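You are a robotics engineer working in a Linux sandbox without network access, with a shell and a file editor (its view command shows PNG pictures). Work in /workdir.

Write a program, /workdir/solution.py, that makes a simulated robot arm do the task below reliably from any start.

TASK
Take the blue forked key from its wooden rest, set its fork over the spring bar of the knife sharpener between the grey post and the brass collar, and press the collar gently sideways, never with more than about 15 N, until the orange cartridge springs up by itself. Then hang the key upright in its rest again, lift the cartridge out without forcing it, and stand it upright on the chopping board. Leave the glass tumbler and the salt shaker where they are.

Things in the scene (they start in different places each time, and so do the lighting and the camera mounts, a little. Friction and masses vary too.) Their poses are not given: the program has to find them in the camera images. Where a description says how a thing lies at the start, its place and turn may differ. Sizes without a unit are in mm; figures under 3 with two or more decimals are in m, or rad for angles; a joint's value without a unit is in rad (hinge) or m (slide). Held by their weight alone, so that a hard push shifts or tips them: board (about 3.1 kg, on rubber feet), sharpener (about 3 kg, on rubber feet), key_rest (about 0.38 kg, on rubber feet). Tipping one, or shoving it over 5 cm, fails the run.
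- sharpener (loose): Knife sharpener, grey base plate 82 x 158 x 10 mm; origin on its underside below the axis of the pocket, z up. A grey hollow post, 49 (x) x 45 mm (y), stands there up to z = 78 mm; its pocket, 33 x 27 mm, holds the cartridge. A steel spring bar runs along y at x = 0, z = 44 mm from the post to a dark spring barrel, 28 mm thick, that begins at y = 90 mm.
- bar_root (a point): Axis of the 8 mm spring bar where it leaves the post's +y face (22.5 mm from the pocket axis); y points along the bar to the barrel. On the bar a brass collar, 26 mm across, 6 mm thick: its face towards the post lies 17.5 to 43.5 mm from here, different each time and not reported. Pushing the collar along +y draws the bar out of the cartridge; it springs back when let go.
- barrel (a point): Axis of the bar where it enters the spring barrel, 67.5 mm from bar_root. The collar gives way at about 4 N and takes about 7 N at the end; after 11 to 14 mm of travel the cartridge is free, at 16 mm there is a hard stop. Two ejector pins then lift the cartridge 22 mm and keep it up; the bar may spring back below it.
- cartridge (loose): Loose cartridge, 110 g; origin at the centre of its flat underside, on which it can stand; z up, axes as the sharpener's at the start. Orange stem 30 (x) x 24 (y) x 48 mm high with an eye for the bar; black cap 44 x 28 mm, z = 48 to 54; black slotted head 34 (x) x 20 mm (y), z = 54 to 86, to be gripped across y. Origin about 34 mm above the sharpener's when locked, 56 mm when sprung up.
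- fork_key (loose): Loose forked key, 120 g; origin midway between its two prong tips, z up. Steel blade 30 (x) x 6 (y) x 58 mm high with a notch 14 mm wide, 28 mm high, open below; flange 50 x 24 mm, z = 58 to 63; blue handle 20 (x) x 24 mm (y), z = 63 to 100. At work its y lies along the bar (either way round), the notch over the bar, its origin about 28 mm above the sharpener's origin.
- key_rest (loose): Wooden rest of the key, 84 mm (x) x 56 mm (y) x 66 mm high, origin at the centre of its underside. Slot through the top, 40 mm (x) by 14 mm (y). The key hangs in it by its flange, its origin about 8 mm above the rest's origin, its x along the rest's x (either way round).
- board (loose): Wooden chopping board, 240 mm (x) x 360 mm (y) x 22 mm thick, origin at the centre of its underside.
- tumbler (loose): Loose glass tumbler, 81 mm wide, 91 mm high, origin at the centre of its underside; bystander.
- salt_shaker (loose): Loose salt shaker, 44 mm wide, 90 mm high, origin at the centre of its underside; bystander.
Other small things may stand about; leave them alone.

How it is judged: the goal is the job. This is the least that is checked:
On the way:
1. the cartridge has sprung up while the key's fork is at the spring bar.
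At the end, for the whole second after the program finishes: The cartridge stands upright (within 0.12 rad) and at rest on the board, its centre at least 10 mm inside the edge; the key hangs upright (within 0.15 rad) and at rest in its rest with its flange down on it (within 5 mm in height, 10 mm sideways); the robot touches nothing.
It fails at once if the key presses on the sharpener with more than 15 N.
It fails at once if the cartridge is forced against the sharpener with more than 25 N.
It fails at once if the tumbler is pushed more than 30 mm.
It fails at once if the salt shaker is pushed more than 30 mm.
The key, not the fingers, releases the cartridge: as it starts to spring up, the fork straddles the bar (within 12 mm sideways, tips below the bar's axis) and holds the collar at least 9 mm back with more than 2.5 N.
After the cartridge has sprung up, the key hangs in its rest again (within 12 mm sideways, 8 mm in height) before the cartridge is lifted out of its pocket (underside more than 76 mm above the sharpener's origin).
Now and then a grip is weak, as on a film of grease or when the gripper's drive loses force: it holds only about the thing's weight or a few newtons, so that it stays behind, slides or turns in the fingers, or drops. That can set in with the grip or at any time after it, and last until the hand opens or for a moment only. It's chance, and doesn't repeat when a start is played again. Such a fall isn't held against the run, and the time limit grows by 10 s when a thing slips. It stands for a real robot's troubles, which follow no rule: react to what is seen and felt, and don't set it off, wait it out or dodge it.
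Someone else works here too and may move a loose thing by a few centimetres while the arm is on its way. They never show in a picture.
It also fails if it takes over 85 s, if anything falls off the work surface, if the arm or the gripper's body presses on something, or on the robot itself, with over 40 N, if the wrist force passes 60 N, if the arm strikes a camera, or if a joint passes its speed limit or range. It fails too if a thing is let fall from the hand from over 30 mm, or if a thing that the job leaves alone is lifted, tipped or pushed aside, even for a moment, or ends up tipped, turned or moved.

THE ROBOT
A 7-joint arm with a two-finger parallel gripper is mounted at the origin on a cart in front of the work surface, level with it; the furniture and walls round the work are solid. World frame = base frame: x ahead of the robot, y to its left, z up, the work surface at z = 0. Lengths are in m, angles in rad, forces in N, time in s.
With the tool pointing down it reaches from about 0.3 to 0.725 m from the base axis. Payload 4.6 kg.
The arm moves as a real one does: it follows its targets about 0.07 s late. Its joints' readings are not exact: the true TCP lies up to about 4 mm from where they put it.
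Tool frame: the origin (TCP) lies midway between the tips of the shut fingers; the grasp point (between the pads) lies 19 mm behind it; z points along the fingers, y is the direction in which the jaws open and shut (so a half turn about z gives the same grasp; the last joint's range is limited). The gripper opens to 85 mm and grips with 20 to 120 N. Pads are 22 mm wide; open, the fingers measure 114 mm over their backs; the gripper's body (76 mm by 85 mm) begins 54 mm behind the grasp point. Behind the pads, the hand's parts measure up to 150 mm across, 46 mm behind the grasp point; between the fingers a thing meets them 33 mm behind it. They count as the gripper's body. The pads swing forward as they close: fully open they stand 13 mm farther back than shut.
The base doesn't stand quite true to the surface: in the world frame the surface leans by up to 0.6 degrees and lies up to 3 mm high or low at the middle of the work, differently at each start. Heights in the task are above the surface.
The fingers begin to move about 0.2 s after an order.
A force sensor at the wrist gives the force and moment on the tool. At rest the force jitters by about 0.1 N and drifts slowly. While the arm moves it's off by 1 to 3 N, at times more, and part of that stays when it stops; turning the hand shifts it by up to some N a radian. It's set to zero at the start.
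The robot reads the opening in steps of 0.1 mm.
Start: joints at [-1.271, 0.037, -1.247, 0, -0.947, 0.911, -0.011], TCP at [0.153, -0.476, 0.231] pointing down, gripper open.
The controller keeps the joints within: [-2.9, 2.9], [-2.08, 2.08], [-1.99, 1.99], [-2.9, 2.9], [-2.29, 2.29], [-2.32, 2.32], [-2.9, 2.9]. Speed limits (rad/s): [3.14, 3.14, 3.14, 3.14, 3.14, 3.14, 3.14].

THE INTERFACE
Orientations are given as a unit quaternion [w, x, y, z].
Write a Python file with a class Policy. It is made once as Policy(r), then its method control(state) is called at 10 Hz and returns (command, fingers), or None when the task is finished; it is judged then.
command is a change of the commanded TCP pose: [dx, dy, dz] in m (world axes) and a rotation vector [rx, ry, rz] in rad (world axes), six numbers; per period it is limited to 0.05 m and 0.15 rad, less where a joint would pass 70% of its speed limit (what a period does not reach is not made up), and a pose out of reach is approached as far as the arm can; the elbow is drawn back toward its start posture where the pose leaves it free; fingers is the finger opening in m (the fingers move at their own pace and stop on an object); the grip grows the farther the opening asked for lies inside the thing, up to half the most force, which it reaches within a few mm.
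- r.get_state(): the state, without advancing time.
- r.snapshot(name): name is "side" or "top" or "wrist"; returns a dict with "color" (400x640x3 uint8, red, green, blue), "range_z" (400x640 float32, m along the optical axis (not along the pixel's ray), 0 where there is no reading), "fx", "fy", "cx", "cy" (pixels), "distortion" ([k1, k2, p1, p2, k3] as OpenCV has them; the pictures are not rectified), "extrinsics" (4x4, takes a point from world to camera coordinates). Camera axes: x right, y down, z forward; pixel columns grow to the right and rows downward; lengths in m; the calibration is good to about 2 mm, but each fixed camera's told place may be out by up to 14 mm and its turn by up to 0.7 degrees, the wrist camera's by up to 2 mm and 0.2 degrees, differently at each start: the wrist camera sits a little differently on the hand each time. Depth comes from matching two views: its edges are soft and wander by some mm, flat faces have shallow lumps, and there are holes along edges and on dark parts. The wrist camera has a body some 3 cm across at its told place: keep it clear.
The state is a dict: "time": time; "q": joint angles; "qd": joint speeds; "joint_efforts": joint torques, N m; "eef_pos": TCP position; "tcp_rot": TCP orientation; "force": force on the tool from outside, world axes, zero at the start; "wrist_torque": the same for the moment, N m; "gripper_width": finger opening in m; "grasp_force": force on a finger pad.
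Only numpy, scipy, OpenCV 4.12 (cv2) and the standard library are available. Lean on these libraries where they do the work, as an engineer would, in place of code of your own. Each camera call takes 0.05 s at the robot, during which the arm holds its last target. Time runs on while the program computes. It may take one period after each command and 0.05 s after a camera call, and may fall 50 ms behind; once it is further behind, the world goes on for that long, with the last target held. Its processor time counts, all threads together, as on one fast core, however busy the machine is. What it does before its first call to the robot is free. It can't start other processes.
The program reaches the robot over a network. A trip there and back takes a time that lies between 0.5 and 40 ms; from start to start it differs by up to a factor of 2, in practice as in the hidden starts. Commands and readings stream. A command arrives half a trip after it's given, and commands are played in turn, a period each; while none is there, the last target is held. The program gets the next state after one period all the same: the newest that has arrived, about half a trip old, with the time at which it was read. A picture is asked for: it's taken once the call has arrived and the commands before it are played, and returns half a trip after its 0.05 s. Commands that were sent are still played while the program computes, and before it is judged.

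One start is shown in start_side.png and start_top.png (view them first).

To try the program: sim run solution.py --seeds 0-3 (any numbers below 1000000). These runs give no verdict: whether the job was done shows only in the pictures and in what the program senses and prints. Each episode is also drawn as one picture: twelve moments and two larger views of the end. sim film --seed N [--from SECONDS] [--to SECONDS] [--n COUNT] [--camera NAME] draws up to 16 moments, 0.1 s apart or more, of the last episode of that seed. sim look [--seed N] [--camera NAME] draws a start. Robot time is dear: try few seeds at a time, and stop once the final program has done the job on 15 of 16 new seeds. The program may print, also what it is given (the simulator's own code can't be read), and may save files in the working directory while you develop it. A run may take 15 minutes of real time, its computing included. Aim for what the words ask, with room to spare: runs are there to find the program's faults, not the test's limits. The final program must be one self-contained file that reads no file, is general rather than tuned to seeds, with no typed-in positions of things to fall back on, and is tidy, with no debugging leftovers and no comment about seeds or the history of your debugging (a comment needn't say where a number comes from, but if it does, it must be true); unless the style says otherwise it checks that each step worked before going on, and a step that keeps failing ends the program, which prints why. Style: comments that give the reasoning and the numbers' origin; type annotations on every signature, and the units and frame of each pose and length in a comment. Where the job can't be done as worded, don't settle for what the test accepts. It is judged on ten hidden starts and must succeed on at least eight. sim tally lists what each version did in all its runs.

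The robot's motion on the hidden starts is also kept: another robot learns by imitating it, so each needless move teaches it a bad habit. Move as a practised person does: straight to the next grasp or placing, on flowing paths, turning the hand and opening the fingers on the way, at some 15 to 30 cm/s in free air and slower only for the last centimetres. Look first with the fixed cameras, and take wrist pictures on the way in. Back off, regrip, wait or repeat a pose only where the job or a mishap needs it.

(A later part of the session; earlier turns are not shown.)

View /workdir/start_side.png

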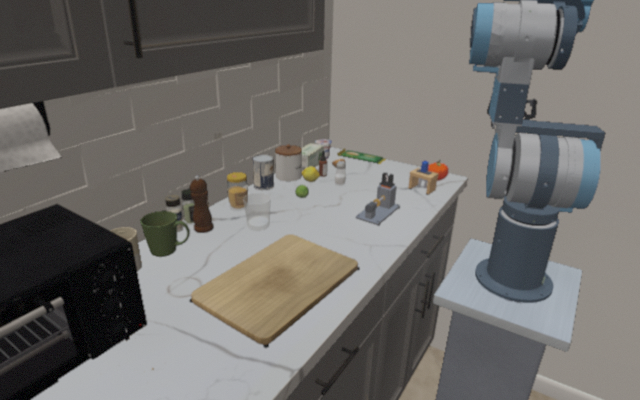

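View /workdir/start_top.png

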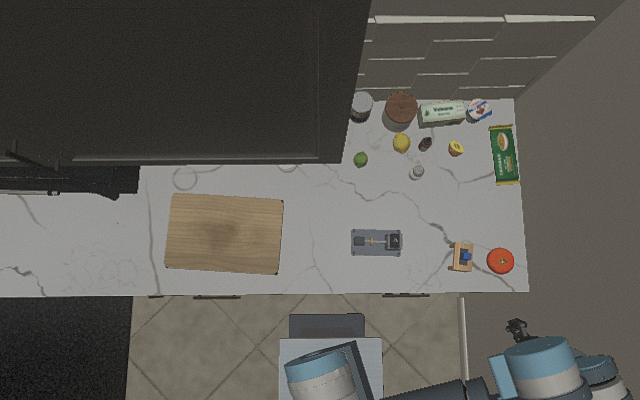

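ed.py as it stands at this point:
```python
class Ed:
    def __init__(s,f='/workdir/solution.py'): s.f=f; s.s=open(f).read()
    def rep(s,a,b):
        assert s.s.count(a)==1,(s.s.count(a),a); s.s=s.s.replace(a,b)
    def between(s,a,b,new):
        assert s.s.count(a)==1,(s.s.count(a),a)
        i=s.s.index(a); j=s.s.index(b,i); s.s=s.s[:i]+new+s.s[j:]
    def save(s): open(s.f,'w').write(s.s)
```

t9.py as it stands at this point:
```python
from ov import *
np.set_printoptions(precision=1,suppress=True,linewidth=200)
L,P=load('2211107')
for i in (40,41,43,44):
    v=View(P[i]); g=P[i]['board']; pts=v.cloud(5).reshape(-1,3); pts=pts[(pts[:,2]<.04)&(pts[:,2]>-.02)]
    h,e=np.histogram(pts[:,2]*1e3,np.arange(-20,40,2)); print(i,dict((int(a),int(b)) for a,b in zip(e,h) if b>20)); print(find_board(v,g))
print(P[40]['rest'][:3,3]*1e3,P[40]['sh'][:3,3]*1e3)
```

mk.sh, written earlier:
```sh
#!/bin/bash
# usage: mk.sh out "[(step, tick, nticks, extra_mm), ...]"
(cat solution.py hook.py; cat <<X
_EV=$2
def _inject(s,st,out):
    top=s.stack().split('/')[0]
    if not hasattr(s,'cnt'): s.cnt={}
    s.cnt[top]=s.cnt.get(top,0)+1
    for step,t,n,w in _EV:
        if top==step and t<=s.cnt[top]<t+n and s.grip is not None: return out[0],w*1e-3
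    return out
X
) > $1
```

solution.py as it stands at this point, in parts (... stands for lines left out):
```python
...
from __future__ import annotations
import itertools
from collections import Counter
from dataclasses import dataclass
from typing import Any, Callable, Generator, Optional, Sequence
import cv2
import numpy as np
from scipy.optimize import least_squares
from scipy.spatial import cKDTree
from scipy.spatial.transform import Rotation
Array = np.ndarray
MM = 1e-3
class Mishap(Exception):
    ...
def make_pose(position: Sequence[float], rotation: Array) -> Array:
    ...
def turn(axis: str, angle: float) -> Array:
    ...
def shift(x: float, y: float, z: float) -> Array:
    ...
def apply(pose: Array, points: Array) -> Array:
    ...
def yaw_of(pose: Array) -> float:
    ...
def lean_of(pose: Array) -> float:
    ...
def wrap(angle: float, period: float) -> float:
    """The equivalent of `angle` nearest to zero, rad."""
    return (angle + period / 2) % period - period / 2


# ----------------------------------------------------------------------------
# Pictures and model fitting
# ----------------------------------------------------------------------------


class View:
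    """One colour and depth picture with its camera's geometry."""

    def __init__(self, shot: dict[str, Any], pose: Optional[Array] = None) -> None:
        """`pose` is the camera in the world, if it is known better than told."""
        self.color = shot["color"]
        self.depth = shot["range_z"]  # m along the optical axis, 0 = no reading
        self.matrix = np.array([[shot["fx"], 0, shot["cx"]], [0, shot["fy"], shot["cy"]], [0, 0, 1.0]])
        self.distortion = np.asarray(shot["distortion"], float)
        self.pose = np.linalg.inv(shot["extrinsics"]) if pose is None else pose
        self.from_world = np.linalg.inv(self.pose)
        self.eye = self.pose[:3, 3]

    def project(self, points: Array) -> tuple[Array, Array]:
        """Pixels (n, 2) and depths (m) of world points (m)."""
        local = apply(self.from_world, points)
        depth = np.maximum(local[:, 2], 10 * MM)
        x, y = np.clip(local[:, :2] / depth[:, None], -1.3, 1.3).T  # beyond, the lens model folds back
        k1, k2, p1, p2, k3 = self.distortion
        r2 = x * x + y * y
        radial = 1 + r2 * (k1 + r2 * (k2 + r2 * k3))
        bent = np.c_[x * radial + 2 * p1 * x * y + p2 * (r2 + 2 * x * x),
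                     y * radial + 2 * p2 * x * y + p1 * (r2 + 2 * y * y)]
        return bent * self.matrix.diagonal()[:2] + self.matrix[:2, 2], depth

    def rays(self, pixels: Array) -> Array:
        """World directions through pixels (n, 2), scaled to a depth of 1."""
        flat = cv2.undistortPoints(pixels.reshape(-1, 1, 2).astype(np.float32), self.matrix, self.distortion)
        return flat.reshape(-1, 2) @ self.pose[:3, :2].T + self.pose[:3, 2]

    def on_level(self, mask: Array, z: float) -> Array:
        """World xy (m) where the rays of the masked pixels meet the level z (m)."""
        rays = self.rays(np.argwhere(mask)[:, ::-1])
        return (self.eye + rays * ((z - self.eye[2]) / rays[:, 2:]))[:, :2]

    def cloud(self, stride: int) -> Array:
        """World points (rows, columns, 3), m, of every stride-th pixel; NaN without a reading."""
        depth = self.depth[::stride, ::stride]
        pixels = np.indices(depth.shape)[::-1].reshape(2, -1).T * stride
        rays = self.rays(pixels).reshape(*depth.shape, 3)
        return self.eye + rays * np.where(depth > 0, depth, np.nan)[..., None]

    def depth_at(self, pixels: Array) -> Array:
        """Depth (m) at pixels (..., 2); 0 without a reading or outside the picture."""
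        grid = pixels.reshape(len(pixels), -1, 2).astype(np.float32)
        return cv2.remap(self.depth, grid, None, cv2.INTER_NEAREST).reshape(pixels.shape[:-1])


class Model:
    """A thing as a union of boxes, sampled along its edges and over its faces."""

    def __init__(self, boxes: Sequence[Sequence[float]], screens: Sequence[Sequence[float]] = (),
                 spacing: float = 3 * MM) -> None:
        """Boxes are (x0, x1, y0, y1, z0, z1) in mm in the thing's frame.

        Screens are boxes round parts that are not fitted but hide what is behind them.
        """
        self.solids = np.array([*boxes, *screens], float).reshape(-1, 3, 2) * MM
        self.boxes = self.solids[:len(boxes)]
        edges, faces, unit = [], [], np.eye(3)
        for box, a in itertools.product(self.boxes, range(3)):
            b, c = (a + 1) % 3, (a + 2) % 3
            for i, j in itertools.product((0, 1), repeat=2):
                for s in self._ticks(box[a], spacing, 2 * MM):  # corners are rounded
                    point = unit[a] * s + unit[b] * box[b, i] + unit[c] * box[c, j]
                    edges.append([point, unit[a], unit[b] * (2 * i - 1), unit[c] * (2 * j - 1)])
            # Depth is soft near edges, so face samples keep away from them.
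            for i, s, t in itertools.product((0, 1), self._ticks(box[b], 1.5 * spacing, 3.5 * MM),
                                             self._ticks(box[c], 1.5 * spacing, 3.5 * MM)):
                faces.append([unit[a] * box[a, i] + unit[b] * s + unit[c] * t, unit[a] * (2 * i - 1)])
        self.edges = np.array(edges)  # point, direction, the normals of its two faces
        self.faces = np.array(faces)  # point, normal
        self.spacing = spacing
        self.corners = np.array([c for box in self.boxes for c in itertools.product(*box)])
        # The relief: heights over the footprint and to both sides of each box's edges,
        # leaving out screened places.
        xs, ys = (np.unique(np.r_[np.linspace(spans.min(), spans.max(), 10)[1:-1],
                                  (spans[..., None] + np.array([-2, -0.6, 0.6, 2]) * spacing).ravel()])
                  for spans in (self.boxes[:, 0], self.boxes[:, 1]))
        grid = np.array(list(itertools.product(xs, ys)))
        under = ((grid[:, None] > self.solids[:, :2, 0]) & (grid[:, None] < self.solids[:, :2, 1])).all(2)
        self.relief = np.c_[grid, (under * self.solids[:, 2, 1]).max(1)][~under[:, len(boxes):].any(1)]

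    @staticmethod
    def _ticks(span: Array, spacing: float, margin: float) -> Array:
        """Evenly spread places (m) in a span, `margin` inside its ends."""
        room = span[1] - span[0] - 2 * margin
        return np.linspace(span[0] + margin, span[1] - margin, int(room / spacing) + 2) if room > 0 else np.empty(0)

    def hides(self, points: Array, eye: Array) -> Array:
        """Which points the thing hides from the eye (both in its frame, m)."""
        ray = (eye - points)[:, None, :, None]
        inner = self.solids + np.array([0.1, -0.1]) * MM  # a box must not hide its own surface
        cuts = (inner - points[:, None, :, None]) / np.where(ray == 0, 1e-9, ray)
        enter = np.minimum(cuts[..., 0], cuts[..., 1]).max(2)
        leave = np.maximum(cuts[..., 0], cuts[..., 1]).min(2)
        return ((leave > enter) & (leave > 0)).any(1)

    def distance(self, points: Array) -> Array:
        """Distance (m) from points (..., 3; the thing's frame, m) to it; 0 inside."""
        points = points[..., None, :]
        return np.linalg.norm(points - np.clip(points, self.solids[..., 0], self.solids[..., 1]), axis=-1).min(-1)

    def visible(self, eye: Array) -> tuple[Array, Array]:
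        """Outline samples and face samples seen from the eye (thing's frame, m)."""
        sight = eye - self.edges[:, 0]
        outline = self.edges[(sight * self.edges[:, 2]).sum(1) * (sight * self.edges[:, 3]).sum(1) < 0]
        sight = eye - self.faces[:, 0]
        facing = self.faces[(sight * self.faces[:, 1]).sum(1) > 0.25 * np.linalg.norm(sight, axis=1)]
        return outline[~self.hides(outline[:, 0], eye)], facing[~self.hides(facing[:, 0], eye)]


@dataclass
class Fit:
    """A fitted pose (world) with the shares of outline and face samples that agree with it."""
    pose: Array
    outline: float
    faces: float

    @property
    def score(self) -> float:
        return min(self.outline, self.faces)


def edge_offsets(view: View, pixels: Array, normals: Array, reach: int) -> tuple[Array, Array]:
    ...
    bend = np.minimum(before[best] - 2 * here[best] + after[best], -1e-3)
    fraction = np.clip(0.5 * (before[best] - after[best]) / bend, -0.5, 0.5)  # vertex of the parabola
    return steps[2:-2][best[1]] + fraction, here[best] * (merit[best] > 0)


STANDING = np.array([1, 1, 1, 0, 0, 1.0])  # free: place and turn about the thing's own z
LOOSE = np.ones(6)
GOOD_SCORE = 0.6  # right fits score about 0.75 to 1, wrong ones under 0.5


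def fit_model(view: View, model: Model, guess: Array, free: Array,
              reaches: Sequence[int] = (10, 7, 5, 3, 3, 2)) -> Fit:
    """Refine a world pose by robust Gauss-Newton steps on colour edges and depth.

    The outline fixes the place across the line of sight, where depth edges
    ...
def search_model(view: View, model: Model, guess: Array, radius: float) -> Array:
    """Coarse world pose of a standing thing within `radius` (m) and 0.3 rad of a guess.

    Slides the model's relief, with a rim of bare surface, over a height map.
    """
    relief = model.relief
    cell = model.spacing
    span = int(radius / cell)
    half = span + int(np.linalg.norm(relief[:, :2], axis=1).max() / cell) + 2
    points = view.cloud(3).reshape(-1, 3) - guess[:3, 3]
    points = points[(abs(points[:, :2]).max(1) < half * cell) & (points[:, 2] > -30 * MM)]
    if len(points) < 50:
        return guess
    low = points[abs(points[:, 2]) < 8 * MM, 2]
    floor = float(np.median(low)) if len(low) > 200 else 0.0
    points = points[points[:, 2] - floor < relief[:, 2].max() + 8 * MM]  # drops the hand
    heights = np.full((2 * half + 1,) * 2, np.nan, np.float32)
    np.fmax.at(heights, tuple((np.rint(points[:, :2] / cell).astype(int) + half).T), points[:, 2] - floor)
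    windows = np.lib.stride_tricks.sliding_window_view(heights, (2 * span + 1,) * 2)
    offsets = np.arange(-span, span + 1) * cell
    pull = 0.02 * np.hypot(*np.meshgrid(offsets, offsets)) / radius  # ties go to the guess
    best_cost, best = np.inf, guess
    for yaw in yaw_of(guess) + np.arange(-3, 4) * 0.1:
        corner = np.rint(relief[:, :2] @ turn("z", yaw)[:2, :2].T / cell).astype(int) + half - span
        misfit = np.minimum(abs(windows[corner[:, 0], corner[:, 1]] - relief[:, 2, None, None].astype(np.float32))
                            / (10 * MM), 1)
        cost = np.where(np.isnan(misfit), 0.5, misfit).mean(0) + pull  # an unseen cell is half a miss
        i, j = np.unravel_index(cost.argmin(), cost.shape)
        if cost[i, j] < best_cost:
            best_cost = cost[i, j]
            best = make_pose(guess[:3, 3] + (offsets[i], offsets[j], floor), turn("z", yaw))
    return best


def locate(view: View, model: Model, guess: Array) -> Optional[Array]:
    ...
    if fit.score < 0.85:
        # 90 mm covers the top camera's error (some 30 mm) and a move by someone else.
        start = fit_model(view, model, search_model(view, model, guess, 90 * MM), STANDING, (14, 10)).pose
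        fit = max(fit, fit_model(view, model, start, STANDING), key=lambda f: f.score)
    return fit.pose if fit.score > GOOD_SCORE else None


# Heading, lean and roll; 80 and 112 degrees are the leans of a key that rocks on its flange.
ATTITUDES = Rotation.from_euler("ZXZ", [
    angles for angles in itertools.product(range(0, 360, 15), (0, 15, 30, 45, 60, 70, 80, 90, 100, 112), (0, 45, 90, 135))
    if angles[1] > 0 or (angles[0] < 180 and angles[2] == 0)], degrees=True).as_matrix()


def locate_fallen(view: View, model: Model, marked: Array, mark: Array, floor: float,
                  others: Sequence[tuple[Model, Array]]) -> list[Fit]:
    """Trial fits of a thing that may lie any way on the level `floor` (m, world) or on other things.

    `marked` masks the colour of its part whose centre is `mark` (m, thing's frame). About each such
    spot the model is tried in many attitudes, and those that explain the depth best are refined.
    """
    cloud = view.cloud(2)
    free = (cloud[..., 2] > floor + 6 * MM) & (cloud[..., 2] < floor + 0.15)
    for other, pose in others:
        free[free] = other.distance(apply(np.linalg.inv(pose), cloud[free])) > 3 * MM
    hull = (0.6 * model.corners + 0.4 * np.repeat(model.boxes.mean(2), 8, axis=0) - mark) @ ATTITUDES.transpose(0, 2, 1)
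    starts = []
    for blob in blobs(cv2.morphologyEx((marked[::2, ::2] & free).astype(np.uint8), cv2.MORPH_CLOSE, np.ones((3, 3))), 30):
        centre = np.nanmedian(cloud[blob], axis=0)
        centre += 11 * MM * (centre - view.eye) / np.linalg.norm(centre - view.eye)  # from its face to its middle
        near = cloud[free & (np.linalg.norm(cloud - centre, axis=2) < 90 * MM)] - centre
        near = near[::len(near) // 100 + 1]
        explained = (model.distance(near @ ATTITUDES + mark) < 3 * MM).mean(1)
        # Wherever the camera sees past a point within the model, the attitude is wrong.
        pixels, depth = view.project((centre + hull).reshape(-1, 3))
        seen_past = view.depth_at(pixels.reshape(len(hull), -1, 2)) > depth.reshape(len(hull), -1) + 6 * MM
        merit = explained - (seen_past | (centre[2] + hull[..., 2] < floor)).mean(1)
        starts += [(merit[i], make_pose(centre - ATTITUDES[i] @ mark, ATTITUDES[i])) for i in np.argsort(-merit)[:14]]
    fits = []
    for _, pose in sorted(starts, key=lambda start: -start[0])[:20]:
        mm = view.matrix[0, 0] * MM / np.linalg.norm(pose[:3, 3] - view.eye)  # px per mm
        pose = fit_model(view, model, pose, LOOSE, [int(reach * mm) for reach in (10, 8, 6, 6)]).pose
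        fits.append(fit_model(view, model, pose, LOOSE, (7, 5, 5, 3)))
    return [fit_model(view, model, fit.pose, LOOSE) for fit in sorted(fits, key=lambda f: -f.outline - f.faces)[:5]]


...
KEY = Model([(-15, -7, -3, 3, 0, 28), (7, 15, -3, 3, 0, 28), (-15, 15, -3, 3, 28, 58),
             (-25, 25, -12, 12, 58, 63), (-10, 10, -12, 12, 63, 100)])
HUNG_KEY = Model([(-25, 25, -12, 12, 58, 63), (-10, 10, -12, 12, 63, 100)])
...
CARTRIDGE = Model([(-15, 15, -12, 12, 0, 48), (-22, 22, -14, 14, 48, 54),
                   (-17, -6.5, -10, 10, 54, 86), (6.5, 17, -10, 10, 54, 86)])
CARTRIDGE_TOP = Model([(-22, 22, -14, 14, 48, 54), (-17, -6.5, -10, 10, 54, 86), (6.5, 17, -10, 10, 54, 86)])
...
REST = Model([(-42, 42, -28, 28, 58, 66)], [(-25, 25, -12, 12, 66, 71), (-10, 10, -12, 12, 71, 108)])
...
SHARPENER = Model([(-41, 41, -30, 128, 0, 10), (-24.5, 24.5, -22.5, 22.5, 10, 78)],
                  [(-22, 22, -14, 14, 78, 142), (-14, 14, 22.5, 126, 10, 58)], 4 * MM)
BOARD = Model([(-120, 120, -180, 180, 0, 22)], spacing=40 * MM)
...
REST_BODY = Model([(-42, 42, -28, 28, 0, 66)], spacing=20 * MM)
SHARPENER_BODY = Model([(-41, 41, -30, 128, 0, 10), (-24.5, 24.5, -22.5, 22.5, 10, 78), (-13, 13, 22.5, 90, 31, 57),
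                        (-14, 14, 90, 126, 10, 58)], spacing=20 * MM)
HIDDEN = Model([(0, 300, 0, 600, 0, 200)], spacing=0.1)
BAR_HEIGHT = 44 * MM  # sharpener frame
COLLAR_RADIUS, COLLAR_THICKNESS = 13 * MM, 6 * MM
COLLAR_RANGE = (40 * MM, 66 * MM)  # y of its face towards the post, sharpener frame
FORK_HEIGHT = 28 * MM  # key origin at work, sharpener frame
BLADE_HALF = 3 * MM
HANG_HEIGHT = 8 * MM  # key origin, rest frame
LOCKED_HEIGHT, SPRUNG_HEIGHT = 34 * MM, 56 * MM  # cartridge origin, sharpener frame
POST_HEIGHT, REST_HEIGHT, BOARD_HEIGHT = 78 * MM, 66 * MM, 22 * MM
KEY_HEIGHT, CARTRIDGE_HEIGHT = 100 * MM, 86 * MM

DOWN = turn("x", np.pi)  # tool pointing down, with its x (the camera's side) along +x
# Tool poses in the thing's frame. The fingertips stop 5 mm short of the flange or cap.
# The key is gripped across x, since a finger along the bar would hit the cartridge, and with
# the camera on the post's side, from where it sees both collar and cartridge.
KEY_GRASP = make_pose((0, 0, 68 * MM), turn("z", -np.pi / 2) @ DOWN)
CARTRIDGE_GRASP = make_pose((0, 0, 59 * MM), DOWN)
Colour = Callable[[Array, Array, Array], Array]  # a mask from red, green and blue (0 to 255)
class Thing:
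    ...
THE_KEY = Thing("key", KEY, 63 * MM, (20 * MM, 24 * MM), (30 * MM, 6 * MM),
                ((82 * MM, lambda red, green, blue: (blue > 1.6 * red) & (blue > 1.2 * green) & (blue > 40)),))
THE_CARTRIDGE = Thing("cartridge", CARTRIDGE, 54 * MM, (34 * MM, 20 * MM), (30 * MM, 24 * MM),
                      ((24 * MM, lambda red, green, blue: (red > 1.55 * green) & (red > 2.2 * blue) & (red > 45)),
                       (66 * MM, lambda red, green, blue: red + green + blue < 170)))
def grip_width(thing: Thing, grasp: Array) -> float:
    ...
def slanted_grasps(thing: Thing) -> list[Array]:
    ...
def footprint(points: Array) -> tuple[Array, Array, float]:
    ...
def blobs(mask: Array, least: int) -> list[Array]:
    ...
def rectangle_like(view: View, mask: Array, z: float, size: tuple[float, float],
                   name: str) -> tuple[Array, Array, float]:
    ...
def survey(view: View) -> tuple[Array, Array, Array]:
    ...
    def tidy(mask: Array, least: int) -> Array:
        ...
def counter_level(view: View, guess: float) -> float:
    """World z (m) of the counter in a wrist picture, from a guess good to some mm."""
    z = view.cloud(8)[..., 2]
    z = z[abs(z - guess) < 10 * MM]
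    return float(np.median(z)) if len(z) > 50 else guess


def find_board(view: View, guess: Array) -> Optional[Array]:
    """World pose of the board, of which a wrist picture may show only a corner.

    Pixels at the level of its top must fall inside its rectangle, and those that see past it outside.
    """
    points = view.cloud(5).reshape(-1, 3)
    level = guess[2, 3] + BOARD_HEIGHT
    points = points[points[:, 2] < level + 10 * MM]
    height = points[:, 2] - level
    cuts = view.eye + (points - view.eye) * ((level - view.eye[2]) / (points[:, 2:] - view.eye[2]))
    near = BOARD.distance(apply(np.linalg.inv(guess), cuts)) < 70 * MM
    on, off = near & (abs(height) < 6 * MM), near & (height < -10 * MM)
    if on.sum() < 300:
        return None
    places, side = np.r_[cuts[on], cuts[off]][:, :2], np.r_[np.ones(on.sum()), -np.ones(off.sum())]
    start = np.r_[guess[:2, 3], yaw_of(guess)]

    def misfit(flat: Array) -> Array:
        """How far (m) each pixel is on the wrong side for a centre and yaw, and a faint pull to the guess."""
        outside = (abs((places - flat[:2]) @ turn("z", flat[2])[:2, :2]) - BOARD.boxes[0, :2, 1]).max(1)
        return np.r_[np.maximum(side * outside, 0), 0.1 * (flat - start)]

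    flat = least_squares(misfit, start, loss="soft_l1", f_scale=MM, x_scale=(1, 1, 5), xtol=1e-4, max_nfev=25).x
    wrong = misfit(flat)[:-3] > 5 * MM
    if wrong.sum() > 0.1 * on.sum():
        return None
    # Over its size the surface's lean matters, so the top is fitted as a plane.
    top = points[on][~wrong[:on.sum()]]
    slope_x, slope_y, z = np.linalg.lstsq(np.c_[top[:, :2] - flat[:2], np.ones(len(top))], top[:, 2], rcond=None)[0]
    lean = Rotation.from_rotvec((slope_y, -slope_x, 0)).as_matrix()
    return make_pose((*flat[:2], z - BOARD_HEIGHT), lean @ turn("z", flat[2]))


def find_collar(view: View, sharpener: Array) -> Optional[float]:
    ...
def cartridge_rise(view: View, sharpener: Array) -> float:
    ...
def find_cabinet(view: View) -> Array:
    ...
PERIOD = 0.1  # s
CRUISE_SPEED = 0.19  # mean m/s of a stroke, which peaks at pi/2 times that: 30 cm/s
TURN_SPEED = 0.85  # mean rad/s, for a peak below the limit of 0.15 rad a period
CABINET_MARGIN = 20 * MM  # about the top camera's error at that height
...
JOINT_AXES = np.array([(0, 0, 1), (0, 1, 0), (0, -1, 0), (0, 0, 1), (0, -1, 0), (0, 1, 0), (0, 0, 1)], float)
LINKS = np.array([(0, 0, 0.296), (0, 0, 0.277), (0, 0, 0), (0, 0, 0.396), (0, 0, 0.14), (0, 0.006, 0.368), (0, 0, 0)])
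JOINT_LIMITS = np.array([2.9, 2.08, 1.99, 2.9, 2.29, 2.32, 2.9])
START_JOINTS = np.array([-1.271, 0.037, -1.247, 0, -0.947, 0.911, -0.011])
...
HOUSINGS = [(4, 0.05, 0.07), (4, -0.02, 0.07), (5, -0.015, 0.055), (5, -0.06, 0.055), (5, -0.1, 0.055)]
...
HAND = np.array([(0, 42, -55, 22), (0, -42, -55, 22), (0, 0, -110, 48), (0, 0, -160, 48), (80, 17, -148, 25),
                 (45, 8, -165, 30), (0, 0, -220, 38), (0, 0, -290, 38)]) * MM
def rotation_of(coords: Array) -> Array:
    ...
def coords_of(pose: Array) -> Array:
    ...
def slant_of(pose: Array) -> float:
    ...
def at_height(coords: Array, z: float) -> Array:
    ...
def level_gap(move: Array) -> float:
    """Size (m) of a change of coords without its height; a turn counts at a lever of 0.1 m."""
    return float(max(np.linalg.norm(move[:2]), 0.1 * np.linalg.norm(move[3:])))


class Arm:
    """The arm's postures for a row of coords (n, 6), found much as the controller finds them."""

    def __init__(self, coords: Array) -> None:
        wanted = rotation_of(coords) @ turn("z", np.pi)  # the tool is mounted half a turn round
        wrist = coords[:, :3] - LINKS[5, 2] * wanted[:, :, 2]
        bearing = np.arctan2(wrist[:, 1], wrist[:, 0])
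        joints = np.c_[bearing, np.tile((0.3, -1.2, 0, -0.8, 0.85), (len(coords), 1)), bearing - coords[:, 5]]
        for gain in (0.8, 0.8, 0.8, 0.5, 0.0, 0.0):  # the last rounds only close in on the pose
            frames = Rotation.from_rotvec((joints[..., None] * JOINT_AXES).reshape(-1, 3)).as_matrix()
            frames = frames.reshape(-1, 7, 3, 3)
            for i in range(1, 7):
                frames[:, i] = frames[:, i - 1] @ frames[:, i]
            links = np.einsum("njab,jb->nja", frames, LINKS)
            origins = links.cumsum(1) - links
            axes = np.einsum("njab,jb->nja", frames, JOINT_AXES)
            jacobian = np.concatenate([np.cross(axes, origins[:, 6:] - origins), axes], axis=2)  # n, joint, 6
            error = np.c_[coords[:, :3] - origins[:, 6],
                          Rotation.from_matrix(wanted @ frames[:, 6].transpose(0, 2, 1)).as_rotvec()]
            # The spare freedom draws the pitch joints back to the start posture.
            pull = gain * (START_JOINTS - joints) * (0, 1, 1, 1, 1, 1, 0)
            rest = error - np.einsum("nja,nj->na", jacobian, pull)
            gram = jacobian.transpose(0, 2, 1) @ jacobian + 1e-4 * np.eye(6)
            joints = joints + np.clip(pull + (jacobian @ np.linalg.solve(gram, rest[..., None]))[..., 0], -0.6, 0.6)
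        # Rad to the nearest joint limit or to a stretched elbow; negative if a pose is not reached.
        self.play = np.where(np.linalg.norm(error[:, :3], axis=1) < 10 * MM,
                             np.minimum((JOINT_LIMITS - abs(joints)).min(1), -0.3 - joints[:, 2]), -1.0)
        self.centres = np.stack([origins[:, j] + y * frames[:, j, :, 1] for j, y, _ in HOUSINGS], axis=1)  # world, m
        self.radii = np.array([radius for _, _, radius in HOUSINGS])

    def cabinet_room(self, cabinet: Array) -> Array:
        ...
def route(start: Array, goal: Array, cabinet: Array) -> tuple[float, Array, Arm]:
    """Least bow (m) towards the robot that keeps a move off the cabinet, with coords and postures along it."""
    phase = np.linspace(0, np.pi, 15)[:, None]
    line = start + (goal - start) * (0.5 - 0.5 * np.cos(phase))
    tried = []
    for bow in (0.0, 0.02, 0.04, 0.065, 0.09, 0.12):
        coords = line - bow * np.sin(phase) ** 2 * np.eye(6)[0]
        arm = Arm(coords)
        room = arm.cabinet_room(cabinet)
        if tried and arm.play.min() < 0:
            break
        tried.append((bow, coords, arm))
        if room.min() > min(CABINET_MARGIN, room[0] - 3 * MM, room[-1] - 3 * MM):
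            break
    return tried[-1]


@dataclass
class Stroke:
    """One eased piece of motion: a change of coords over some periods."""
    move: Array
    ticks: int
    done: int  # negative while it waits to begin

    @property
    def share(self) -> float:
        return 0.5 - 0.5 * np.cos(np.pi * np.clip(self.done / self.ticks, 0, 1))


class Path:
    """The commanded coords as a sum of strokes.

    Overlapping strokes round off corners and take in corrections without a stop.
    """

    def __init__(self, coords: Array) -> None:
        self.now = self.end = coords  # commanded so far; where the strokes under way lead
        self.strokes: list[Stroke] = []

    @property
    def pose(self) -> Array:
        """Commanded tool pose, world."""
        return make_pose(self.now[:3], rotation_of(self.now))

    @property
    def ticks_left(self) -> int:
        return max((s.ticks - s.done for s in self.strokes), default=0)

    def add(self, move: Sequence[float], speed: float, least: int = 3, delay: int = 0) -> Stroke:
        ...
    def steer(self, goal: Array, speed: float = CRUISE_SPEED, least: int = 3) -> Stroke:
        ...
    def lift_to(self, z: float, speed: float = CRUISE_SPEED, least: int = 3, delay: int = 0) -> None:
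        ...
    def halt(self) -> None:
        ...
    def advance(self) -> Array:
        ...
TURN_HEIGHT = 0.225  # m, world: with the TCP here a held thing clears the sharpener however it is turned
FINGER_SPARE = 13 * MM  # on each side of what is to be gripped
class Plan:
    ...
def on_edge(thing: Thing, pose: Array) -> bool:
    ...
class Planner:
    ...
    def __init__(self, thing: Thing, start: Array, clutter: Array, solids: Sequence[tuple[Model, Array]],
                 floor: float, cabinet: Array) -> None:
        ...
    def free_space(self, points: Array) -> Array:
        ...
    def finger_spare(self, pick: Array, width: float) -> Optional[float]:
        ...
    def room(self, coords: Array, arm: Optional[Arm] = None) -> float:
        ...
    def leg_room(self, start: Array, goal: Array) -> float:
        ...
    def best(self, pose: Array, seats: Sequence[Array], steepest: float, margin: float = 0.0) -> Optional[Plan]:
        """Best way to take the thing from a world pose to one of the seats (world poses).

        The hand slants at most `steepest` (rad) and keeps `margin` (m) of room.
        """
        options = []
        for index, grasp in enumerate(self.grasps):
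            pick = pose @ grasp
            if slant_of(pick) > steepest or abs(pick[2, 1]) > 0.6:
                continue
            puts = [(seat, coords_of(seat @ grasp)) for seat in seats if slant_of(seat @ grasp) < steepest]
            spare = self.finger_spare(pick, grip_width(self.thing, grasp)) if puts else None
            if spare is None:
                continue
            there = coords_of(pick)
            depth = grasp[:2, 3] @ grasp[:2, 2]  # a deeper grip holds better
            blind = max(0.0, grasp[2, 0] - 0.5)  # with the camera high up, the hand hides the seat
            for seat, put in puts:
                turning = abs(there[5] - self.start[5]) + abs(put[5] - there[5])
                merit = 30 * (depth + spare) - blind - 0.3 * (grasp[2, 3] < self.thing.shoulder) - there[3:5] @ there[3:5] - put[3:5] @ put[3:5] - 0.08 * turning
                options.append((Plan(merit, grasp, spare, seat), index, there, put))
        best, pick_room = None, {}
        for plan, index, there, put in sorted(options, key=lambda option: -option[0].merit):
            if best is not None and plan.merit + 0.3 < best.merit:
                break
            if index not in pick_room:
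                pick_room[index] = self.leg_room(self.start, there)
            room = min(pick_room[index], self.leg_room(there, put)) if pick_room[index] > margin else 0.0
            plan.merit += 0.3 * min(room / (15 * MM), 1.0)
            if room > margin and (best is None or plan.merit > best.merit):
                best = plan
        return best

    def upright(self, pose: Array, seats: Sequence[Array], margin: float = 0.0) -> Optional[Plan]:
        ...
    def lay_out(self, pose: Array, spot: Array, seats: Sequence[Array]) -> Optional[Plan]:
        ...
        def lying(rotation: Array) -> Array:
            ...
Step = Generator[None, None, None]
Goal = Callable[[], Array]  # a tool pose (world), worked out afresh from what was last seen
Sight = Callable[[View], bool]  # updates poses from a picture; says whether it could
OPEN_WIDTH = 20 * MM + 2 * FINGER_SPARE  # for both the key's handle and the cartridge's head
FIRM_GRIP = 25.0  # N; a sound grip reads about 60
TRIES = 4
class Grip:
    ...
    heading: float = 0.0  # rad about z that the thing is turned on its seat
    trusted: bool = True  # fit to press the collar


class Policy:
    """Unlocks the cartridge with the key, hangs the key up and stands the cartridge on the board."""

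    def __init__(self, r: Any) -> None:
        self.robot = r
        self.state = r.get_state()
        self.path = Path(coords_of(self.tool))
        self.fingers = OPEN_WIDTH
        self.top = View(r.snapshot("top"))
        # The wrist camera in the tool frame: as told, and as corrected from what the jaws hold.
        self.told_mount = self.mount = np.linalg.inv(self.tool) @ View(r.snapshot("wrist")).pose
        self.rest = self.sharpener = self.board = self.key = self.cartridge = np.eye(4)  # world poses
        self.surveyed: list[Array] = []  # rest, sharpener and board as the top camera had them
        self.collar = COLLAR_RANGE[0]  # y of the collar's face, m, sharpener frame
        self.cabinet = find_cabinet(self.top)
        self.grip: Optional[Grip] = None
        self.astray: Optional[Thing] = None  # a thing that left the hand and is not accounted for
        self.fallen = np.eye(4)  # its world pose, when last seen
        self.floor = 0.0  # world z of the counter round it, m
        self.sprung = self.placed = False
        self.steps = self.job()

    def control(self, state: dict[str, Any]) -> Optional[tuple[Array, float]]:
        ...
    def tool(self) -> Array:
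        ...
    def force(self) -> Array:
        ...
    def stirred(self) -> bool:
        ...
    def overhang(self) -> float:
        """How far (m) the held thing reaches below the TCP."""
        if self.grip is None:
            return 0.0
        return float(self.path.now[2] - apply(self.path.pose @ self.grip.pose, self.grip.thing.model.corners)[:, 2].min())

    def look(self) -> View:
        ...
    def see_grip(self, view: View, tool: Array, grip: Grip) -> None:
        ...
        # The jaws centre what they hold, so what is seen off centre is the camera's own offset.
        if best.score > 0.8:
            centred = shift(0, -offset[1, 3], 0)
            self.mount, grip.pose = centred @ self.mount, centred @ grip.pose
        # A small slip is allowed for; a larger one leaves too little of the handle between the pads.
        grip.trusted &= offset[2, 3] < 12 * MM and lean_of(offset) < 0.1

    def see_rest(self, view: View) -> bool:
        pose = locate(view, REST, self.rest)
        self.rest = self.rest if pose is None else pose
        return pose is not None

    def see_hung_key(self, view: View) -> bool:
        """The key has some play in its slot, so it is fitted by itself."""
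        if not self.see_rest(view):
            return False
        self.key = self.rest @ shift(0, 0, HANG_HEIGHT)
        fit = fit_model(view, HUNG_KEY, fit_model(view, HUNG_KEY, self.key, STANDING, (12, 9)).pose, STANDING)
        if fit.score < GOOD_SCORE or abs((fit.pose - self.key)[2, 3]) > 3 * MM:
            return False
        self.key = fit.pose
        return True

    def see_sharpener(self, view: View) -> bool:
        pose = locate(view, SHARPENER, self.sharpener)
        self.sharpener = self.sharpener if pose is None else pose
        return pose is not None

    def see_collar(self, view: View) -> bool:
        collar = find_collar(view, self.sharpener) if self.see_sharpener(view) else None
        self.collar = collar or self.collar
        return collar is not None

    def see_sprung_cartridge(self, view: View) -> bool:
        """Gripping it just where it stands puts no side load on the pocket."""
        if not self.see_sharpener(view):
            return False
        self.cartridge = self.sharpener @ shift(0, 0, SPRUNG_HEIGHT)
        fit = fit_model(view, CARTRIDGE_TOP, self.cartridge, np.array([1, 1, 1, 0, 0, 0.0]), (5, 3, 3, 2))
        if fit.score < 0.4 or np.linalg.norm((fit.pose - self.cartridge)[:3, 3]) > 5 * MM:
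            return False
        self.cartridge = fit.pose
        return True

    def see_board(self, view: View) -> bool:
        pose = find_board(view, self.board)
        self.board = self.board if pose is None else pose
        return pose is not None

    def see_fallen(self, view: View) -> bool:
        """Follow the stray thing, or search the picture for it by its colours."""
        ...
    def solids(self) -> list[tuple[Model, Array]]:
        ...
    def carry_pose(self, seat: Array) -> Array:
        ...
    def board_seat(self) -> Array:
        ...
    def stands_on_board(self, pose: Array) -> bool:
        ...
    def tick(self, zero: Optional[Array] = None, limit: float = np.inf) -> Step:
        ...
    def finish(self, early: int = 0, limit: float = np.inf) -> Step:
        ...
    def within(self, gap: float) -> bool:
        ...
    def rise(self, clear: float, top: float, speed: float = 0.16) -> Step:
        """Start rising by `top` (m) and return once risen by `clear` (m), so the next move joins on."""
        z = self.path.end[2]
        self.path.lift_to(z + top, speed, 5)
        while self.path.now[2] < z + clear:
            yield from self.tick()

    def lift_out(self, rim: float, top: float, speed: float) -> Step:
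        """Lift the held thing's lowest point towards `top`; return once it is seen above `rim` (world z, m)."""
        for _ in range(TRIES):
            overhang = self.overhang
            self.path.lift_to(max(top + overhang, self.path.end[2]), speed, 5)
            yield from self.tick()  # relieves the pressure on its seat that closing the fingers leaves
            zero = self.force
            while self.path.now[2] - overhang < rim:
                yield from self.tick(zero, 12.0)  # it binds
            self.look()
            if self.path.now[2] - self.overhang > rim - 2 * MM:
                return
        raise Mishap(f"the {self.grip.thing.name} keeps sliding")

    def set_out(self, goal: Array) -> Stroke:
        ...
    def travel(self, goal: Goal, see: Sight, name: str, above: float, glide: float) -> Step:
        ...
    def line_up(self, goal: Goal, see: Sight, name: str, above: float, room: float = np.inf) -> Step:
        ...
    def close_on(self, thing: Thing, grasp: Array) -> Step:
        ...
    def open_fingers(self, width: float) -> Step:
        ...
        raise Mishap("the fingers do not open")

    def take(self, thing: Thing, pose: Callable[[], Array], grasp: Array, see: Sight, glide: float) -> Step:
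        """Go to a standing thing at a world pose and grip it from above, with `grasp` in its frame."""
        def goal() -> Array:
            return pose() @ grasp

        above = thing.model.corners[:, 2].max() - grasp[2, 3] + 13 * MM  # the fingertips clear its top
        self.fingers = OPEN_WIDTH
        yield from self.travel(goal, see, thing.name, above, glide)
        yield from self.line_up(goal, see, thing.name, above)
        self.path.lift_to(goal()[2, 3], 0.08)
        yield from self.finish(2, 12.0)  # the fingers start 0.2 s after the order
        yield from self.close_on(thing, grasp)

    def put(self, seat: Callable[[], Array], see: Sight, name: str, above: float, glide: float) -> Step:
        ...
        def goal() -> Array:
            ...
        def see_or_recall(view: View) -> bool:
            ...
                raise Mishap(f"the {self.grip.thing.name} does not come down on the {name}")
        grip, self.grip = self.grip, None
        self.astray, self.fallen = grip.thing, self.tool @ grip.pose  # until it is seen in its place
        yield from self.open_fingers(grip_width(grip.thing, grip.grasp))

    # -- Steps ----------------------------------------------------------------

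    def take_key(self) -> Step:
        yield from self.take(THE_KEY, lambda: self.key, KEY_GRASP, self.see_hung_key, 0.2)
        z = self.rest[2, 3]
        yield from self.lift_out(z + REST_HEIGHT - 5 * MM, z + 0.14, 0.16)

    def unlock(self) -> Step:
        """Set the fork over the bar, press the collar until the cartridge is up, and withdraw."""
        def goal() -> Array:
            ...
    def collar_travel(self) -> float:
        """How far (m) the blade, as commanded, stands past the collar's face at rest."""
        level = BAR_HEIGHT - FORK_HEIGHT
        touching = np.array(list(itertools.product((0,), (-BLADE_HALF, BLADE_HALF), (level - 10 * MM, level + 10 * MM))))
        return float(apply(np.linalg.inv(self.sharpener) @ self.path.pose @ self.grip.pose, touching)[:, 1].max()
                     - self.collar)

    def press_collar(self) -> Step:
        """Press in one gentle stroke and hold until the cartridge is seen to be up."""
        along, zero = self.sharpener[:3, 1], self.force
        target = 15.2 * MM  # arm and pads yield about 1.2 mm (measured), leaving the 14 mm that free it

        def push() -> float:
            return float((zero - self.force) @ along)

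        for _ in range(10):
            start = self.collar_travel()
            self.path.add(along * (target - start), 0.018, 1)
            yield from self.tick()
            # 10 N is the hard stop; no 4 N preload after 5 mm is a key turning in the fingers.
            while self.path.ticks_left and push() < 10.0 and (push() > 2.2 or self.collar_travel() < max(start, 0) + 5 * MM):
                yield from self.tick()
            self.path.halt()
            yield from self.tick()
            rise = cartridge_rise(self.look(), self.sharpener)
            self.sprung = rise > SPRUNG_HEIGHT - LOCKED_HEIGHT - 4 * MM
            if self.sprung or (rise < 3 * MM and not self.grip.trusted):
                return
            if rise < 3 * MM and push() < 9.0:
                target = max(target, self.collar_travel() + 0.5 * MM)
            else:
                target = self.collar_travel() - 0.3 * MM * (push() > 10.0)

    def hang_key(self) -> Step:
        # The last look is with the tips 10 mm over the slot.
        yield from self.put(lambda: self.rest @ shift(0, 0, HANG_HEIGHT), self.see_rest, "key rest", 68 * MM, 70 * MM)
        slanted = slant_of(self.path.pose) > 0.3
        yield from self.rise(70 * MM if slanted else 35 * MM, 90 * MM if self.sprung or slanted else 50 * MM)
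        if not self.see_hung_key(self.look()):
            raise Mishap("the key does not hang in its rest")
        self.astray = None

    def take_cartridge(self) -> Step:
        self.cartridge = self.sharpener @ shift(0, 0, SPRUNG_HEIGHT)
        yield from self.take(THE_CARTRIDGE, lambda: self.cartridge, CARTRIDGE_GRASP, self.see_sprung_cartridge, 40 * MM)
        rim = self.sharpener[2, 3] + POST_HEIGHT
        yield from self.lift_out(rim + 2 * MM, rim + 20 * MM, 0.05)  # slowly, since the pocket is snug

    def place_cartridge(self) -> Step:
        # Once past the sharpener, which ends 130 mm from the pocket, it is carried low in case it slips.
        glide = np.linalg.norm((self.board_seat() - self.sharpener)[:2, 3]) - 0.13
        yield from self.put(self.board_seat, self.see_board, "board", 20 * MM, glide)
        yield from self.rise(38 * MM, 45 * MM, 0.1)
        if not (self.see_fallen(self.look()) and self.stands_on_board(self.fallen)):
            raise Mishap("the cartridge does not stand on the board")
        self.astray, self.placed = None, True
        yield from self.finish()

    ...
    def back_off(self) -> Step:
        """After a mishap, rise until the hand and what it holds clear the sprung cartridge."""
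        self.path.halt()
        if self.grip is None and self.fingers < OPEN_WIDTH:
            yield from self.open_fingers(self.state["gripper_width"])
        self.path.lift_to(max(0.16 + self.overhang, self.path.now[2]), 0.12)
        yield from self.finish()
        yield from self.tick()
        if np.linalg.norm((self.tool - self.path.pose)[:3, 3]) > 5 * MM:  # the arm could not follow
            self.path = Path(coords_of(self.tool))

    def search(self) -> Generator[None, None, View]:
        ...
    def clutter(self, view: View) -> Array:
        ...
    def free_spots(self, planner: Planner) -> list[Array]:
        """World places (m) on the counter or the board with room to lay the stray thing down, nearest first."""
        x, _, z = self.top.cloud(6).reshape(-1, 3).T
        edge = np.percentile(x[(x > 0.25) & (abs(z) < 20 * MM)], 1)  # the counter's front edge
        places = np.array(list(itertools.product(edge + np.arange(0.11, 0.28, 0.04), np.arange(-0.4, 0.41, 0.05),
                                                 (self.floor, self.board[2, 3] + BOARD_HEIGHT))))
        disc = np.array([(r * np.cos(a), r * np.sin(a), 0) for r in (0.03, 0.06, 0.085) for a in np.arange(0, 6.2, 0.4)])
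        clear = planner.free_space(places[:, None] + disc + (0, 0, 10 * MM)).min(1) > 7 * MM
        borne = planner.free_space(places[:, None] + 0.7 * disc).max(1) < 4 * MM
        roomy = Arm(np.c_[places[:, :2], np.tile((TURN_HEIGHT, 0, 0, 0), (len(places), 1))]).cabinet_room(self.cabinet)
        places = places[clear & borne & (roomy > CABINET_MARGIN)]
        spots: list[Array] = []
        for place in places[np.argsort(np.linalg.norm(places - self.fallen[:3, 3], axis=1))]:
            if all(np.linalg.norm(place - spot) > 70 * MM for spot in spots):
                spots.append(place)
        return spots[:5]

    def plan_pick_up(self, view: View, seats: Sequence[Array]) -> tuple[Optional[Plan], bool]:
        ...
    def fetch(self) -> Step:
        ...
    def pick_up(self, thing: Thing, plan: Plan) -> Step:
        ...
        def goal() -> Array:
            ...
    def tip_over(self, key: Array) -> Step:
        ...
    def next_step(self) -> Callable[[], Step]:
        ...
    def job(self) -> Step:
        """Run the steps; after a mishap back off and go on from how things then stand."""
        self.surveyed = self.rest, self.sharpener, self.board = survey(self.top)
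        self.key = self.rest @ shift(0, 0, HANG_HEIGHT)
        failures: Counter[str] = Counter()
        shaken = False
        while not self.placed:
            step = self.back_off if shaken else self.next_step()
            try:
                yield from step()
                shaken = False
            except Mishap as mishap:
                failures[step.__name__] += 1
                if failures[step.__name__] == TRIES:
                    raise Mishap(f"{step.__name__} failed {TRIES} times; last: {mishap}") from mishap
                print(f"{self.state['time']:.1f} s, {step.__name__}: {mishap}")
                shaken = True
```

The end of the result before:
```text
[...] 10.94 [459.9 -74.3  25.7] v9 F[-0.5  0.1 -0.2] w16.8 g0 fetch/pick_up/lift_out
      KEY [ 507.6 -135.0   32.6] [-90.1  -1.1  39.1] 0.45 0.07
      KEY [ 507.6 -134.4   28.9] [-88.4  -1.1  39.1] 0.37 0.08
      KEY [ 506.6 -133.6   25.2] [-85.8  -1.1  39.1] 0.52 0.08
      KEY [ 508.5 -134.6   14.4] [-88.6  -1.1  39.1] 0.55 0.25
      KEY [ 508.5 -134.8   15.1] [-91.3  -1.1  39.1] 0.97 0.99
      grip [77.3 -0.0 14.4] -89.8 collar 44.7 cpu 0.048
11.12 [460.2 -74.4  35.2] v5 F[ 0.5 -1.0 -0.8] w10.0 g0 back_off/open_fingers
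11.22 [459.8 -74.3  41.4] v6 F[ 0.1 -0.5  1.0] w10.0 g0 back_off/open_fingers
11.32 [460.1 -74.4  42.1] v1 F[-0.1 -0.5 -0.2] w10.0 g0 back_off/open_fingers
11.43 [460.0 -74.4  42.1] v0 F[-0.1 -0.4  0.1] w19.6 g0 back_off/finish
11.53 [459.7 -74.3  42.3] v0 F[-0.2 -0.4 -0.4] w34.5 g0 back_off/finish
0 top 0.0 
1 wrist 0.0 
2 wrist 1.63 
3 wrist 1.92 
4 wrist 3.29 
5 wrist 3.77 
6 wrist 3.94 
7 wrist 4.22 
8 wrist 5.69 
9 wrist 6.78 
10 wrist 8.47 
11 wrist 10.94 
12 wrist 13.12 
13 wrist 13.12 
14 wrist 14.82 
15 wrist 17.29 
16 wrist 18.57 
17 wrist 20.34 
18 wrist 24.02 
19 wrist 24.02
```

```bash
cd /workdir && cat > e1.py <<'E'
from ed import Ed
e=Ed()
e.between("    points = view.cloud(5).reshape(-1, 3)\n    level","    height = points[:, 2] - level",
'''    points = view.cloud(5).reshape(-1, 3)
    level = guess[2, 3] + BOARD_HEIGHT
    over = points[BOARD.distance(apply(np.linalg.inv(guess), points) * (1, 1, 0)) == 0, 2]
    over = over[abs(over - level) < LEVEL_ERROR]
    if len(over) < 300:
        return None
    level = np.percentile(over, 70)  # the top, even if the guess takes in some of the counter
    points = points[points[:, 2] < level + 10 * MM]
''')
e.rep("    low = points[abs(points[:, 2]) < 8 * MM, 2]","    low = points[abs(points[:, 2]) < LEVEL_ERROR, 2]")
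e.rep("    z = z[abs(z - guess) < 10 * MM]","    z = z[abs(z - guess) < LEVEL_ERROR]")
e.rep("GOOD_SCORE = 0.6  # right fits score about 0.75 to 1, wrong ones under 0.5\n",
"""GOOD_SCORE = 0.6  # right fits score about 0.75 to 1, wrong ones mostly under 0.5
# How far off a level may be seen: the surface's height (3 mm) and lean (5 mm), the joint
# readings (4 mm) and the wrist camera's place (2 mm).
LEVEL_ERROR = 14 * MM
""")
e.between("# Heading, lean and roll;","\n\ndef locate_fallen",
'''# Heading, lean and roll in degrees; 80 and 112 are the leans of a key that rocks on its flange.
LEANS = (0, 15, 30, 45, 60, 70, 80, 90, 100, 112)
ATTITUDES = Rotation.from_euler("ZXZ", [
    (heading, lean, roll) for heading, lean, roll in itertools.product(range(0, 360, 15), LEANS, (0, 45, 90, 135))
    if lean > 0 or (heading < 180 and roll == 0)], degrees=True).as_matrix()
''')
e.between("    hull = (0.6 * model.corners","        centre = np.nanmedian",
'''    inside = 0.6 * model.corners + 0.4 * np.repeat(model.boxes.mean(2), 8, axis=0)  # points well within the model
    hull = (inside - mark) @ ATTITUDES.transpose(0, 2, 1)
    spots = cv2.morphologyEx((marked[::2, ::2] & free).astype(np.uint8), cv2.MORPH_CLOSE, np.ones((3, 3)))
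    starts = []
    for blob in blobs(spots, 30):
''')
e.between("            depth = grasp[:2, 3] @ grasp[:2, 2]","                options.append",
'''            # A deep grip on the proper part holds best, and a camera high up has its view blocked by the hand.
            depth = grasp[:2, 3] @ grasp[:2, 2]
            quality = 30 * (depth + spare) - 0.3 * (grasp[2, 3] < self.thing.shoulder) - max(0.0, grasp[2, 0] - 0.5)
            for seat, put in puts:
                slanting = there[3:5] @ there[3:5] + put[3:5] @ put[3:5]
                turning = abs(there[5] - self.start[5]) + abs(put[5] - there[5])
                merit = quality - slanting - 0.08 * turning
''')
e.rep('''        return float(self.path.now[2] - apply(self.path.pose @ self.grip.pose, self.grip.thing.model.corners)[:, 2].min())''',
'''        corners = apply(self.path.pose @ self.grip.pose, self.grip.thing.model.corners)
        return float(self.path.now[2] - corners[:, 2].min())''')
e.between("        level = BAR_HEIGHT - FORK_HEIGHT\n","    def press_collar",
'''        level = BAR_HEIGHT - FORK_HEIGHT  # the bar's axis, key frame; the collar meets the blade 10 mm either way
        touching = np.array([(0, y, level + z) for y in (-BLADE_HALF, BLADE_HALF) for z in (-10 * MM, 10 * MM)])
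        key = np.linalg.inv(self.sharpener) @ self.path.pose @ self.grip.pose
        return float(apply(key, touching)[:, 1].max() - self.collar)

''')
e.between("            # 10 N is the hard stop;","            self.path.halt()\n            yield from self.tick()\n            rise",
'''            while self.path.ticks_left and push() < 10.0:  # beyond the spring's 7 N: the hard stop
                if push() < 2.2 and self.collar_travel() > max(start, 0) + 5 * MM:
                    break  # short of the spring's 4 N: the key is turning in the fingers
                yield from self.tick()
''')
e.rep('''        disc = np.array([(r * np.cos(a), r * np.sin(a), 0) for r in (0.03, 0.06, 0.085) for a in np.arange(0, 6.2, 0.4)])''',
'''        disc = np.array([(radius * np.cos(angle), radius * np.sin(angle), 0)
                         for radius in (0.03, 0.06, 0.085) for angle in np.arange(0, 6.2, 0.4)])''')
e.between("        failures: Counter[str] = Counter()","XXXX" if 0 else "                print(f\"{self.state['time']",
'''        begun: Counter[str] = Counter()
        shaken, trouble = False, "none"
        while not self.placed:
            step = self.back_off if shaken else self.next_step()
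            begun[step.__name__] += 1
            if begun[step.__name__] > STEP_TRIES:
                raise Mishap(f"{step.__name__} was tried {STEP_TRIES} times; last trouble: {trouble}")
            try:
                yield from step()
                shaken = False
            except Mishap as mishap:
''')
e.rep('''                print(f"{self.state['time']:.1f} s, {step.__name__}: {mishap}")
                shaken = True
''','''                shaken, trouble = True, f"{step.__name__}: {mishap}"
                print(f"{self.state['time']:.1f} s, {trouble}")
        print(f"{self.state['time']:.1f} s, done: the key was seen in its rest and the cartridge upright on the board")
''')
e.rep("TRIES = 4\n","TRIES = 4  # looks or lifts within one move\nSTEP_TRIES = 6  # starts of one step; a dropped thing may take several fetches\n")
# docstrings
for sig,doc in [
 ("    def score(self) -> float:\n",'Both kinds of sample must agree, so the lower share counts.'),
 ("    def share(self) -> float:\n",'How much of the move is made, from 0 to 1.'),
 ("    def ticks_left(self) -> int:\n",'Periods until the last stroke ends.'),
 ("    def see_rest(self, view: View) -> bool:\n",'Update the rest\'s pose. Like every `see_` method, says whether the picture showed it.'),
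 ("    def see_sharpener(self, view: View) -> bool:\n",'Update the sharpener\'s pose.'),
 ("    def see_collar(self, view: View) -> bool:\n",'Update the sharpener\'s pose and the collar\'s place on the bar.'),
 ("    def see_board(self, view: View) -> bool:\n",'Update the board\'s pose.'),
 ("    def take_key(self) -> Step:\n",'Grip the key and draw it out of its rest.'),
 ("    def hang_key(self) -> Step:\n",'Hang the key in its rest and, on the way up, see that it stays there.'),
 ("    def take_cartridge(self) -> Step:\n",'Grip the sprung cartridge and draw it straight out of its pocket.'),
 ("    def place_cartridge(self) -> Step:\n",'Stand the cartridge on the board, rise clear and see that it stands.'),
]: e.rep(sig,sig+'        """'+doc+'"""\n')
e.rep('"""The key has some play in its slot, so it is fitted by itself."""','"""Update the rest\'s pose and then the key\'s, since it has some play in its slot."""')
e.rep('"""Gripping it just where it stands puts no side load on the pocket."""','"""Update the cartridge\'s own pose: gripping it just where it stands puts no side load on the pocket."""')
e.rep('''    def __init__(self, coords: Array) -> None:
        wanted =''','''    def __init__(self, coords: Array) -> None:
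        """Damped least-squares steps from a typical posture."""
        wanted =''')
e.rep('''    def __init__(self, coords: Array) -> None:
        self.now =''','''    def __init__(self, coords: Array) -> None:
        """Begin at rest at these coords."""
        self.now =''')
e.rep('''    def __init__(self, r: Any) -> None:
''','''    def __init__(self, r: Any) -> None:
        """Take the first pictures through `r`, the robot."""
''')
e.rep('''        above = thing.model.corners''','''        above = thing.model.corners''')
e.rep('"""Go to a standing thing at a world pose and grip it from above, with `grasp` in its frame."""','"""Go to a thing standing at a world pose and grip it, with `grasp` in its frame; `glide` as in `travel`."""')
e.rep('''"""Lift the held thing's lowest point towards `top`; return once it is seen above `rim` (world z, m)."""''','''"""Lift the held thing's lowest point towards `top`, at `speed` (m/s), until it is seen above `rim`.

        Both heights are world z, m.
        """''')
e.rep('''"""Start rising by `top` (m) and return once risen by `clear` (m), so the next move joins on."""''','''"""Start rising by `top` (m) at `speed` (m/s); return once risen by `clear` (m), so the next move joins on."""''')
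e.rep("KEY_HEIGHT, CARTRIDGE_HEIGHT = 100 * MM, 86 * MM","KEY_HEIGHT, CARTRIDGE_HEIGHT = 100 * MM, 86 * MM  # over their own origins")
e.save()
E
python3 e1.py && python3 t9.py | tail -22; awk 'length>120{print FILENAME":"FNR": "length}' solution.py; ./mk.sh dev.py "[]"; rm -f data/pic_2209* ; df -h . | tail -1
```

```text
40 {-12: 27, -10: 731, -8: 3073, -6: 1370, -4: 30, 8: 68, 10: 849, 12: 1304, 14: 248}
[[ 1.  -0.  -0.   0.4]
 [ 0.   1.   0.   0.3]
 [ 0.  -0.   1.  -0. ]
 [ 0.   0.   0.   1. ]]
41 {-12: 34, -10: 514, -8: 2340, -6: 988, -4: 35, 8: 75, 10: 1133, 12: 1928, 14: 521}
[[ 1.  -0.  -0.   0.4]
 [ 0.   1.   0.   0.3]
 [ 0.  -0.   1.  -0. ]
 [ 0.   0.   0.   1. ]]
43 {-12: 44, -10: 442, -8: 2103, -6: 899, 8: 59, 10: 1248, 12: 2103, 14: 592}
[[ 1.  -0.  -0.   0.4]
 [ 0.   1.   0.   0.3]
 [ 0.  -0.   1.  -0. ]
 [ 0.   0.   0.   1. ]]
44 {-16: 36, -14: 259, -12: 542, -10: 1014, -8: 1783, -6: 669, -4: 34, 4: 52, 6: 72, 8: 279, 10: 1352, 12: 933, 14: 113}
[[ 1.  -0.  -0.   0.4]
 [ 0.   1.   0.   0.3]
 [ 0.  -0.   1.  -0. ]
 [ 0.   0.   0.   1. ]]
[ 426.9 -433.9   -5.2] [ 554.3 -184.6   -6.8]
/dev/vda        252G  3.2G   78G   4% /
```

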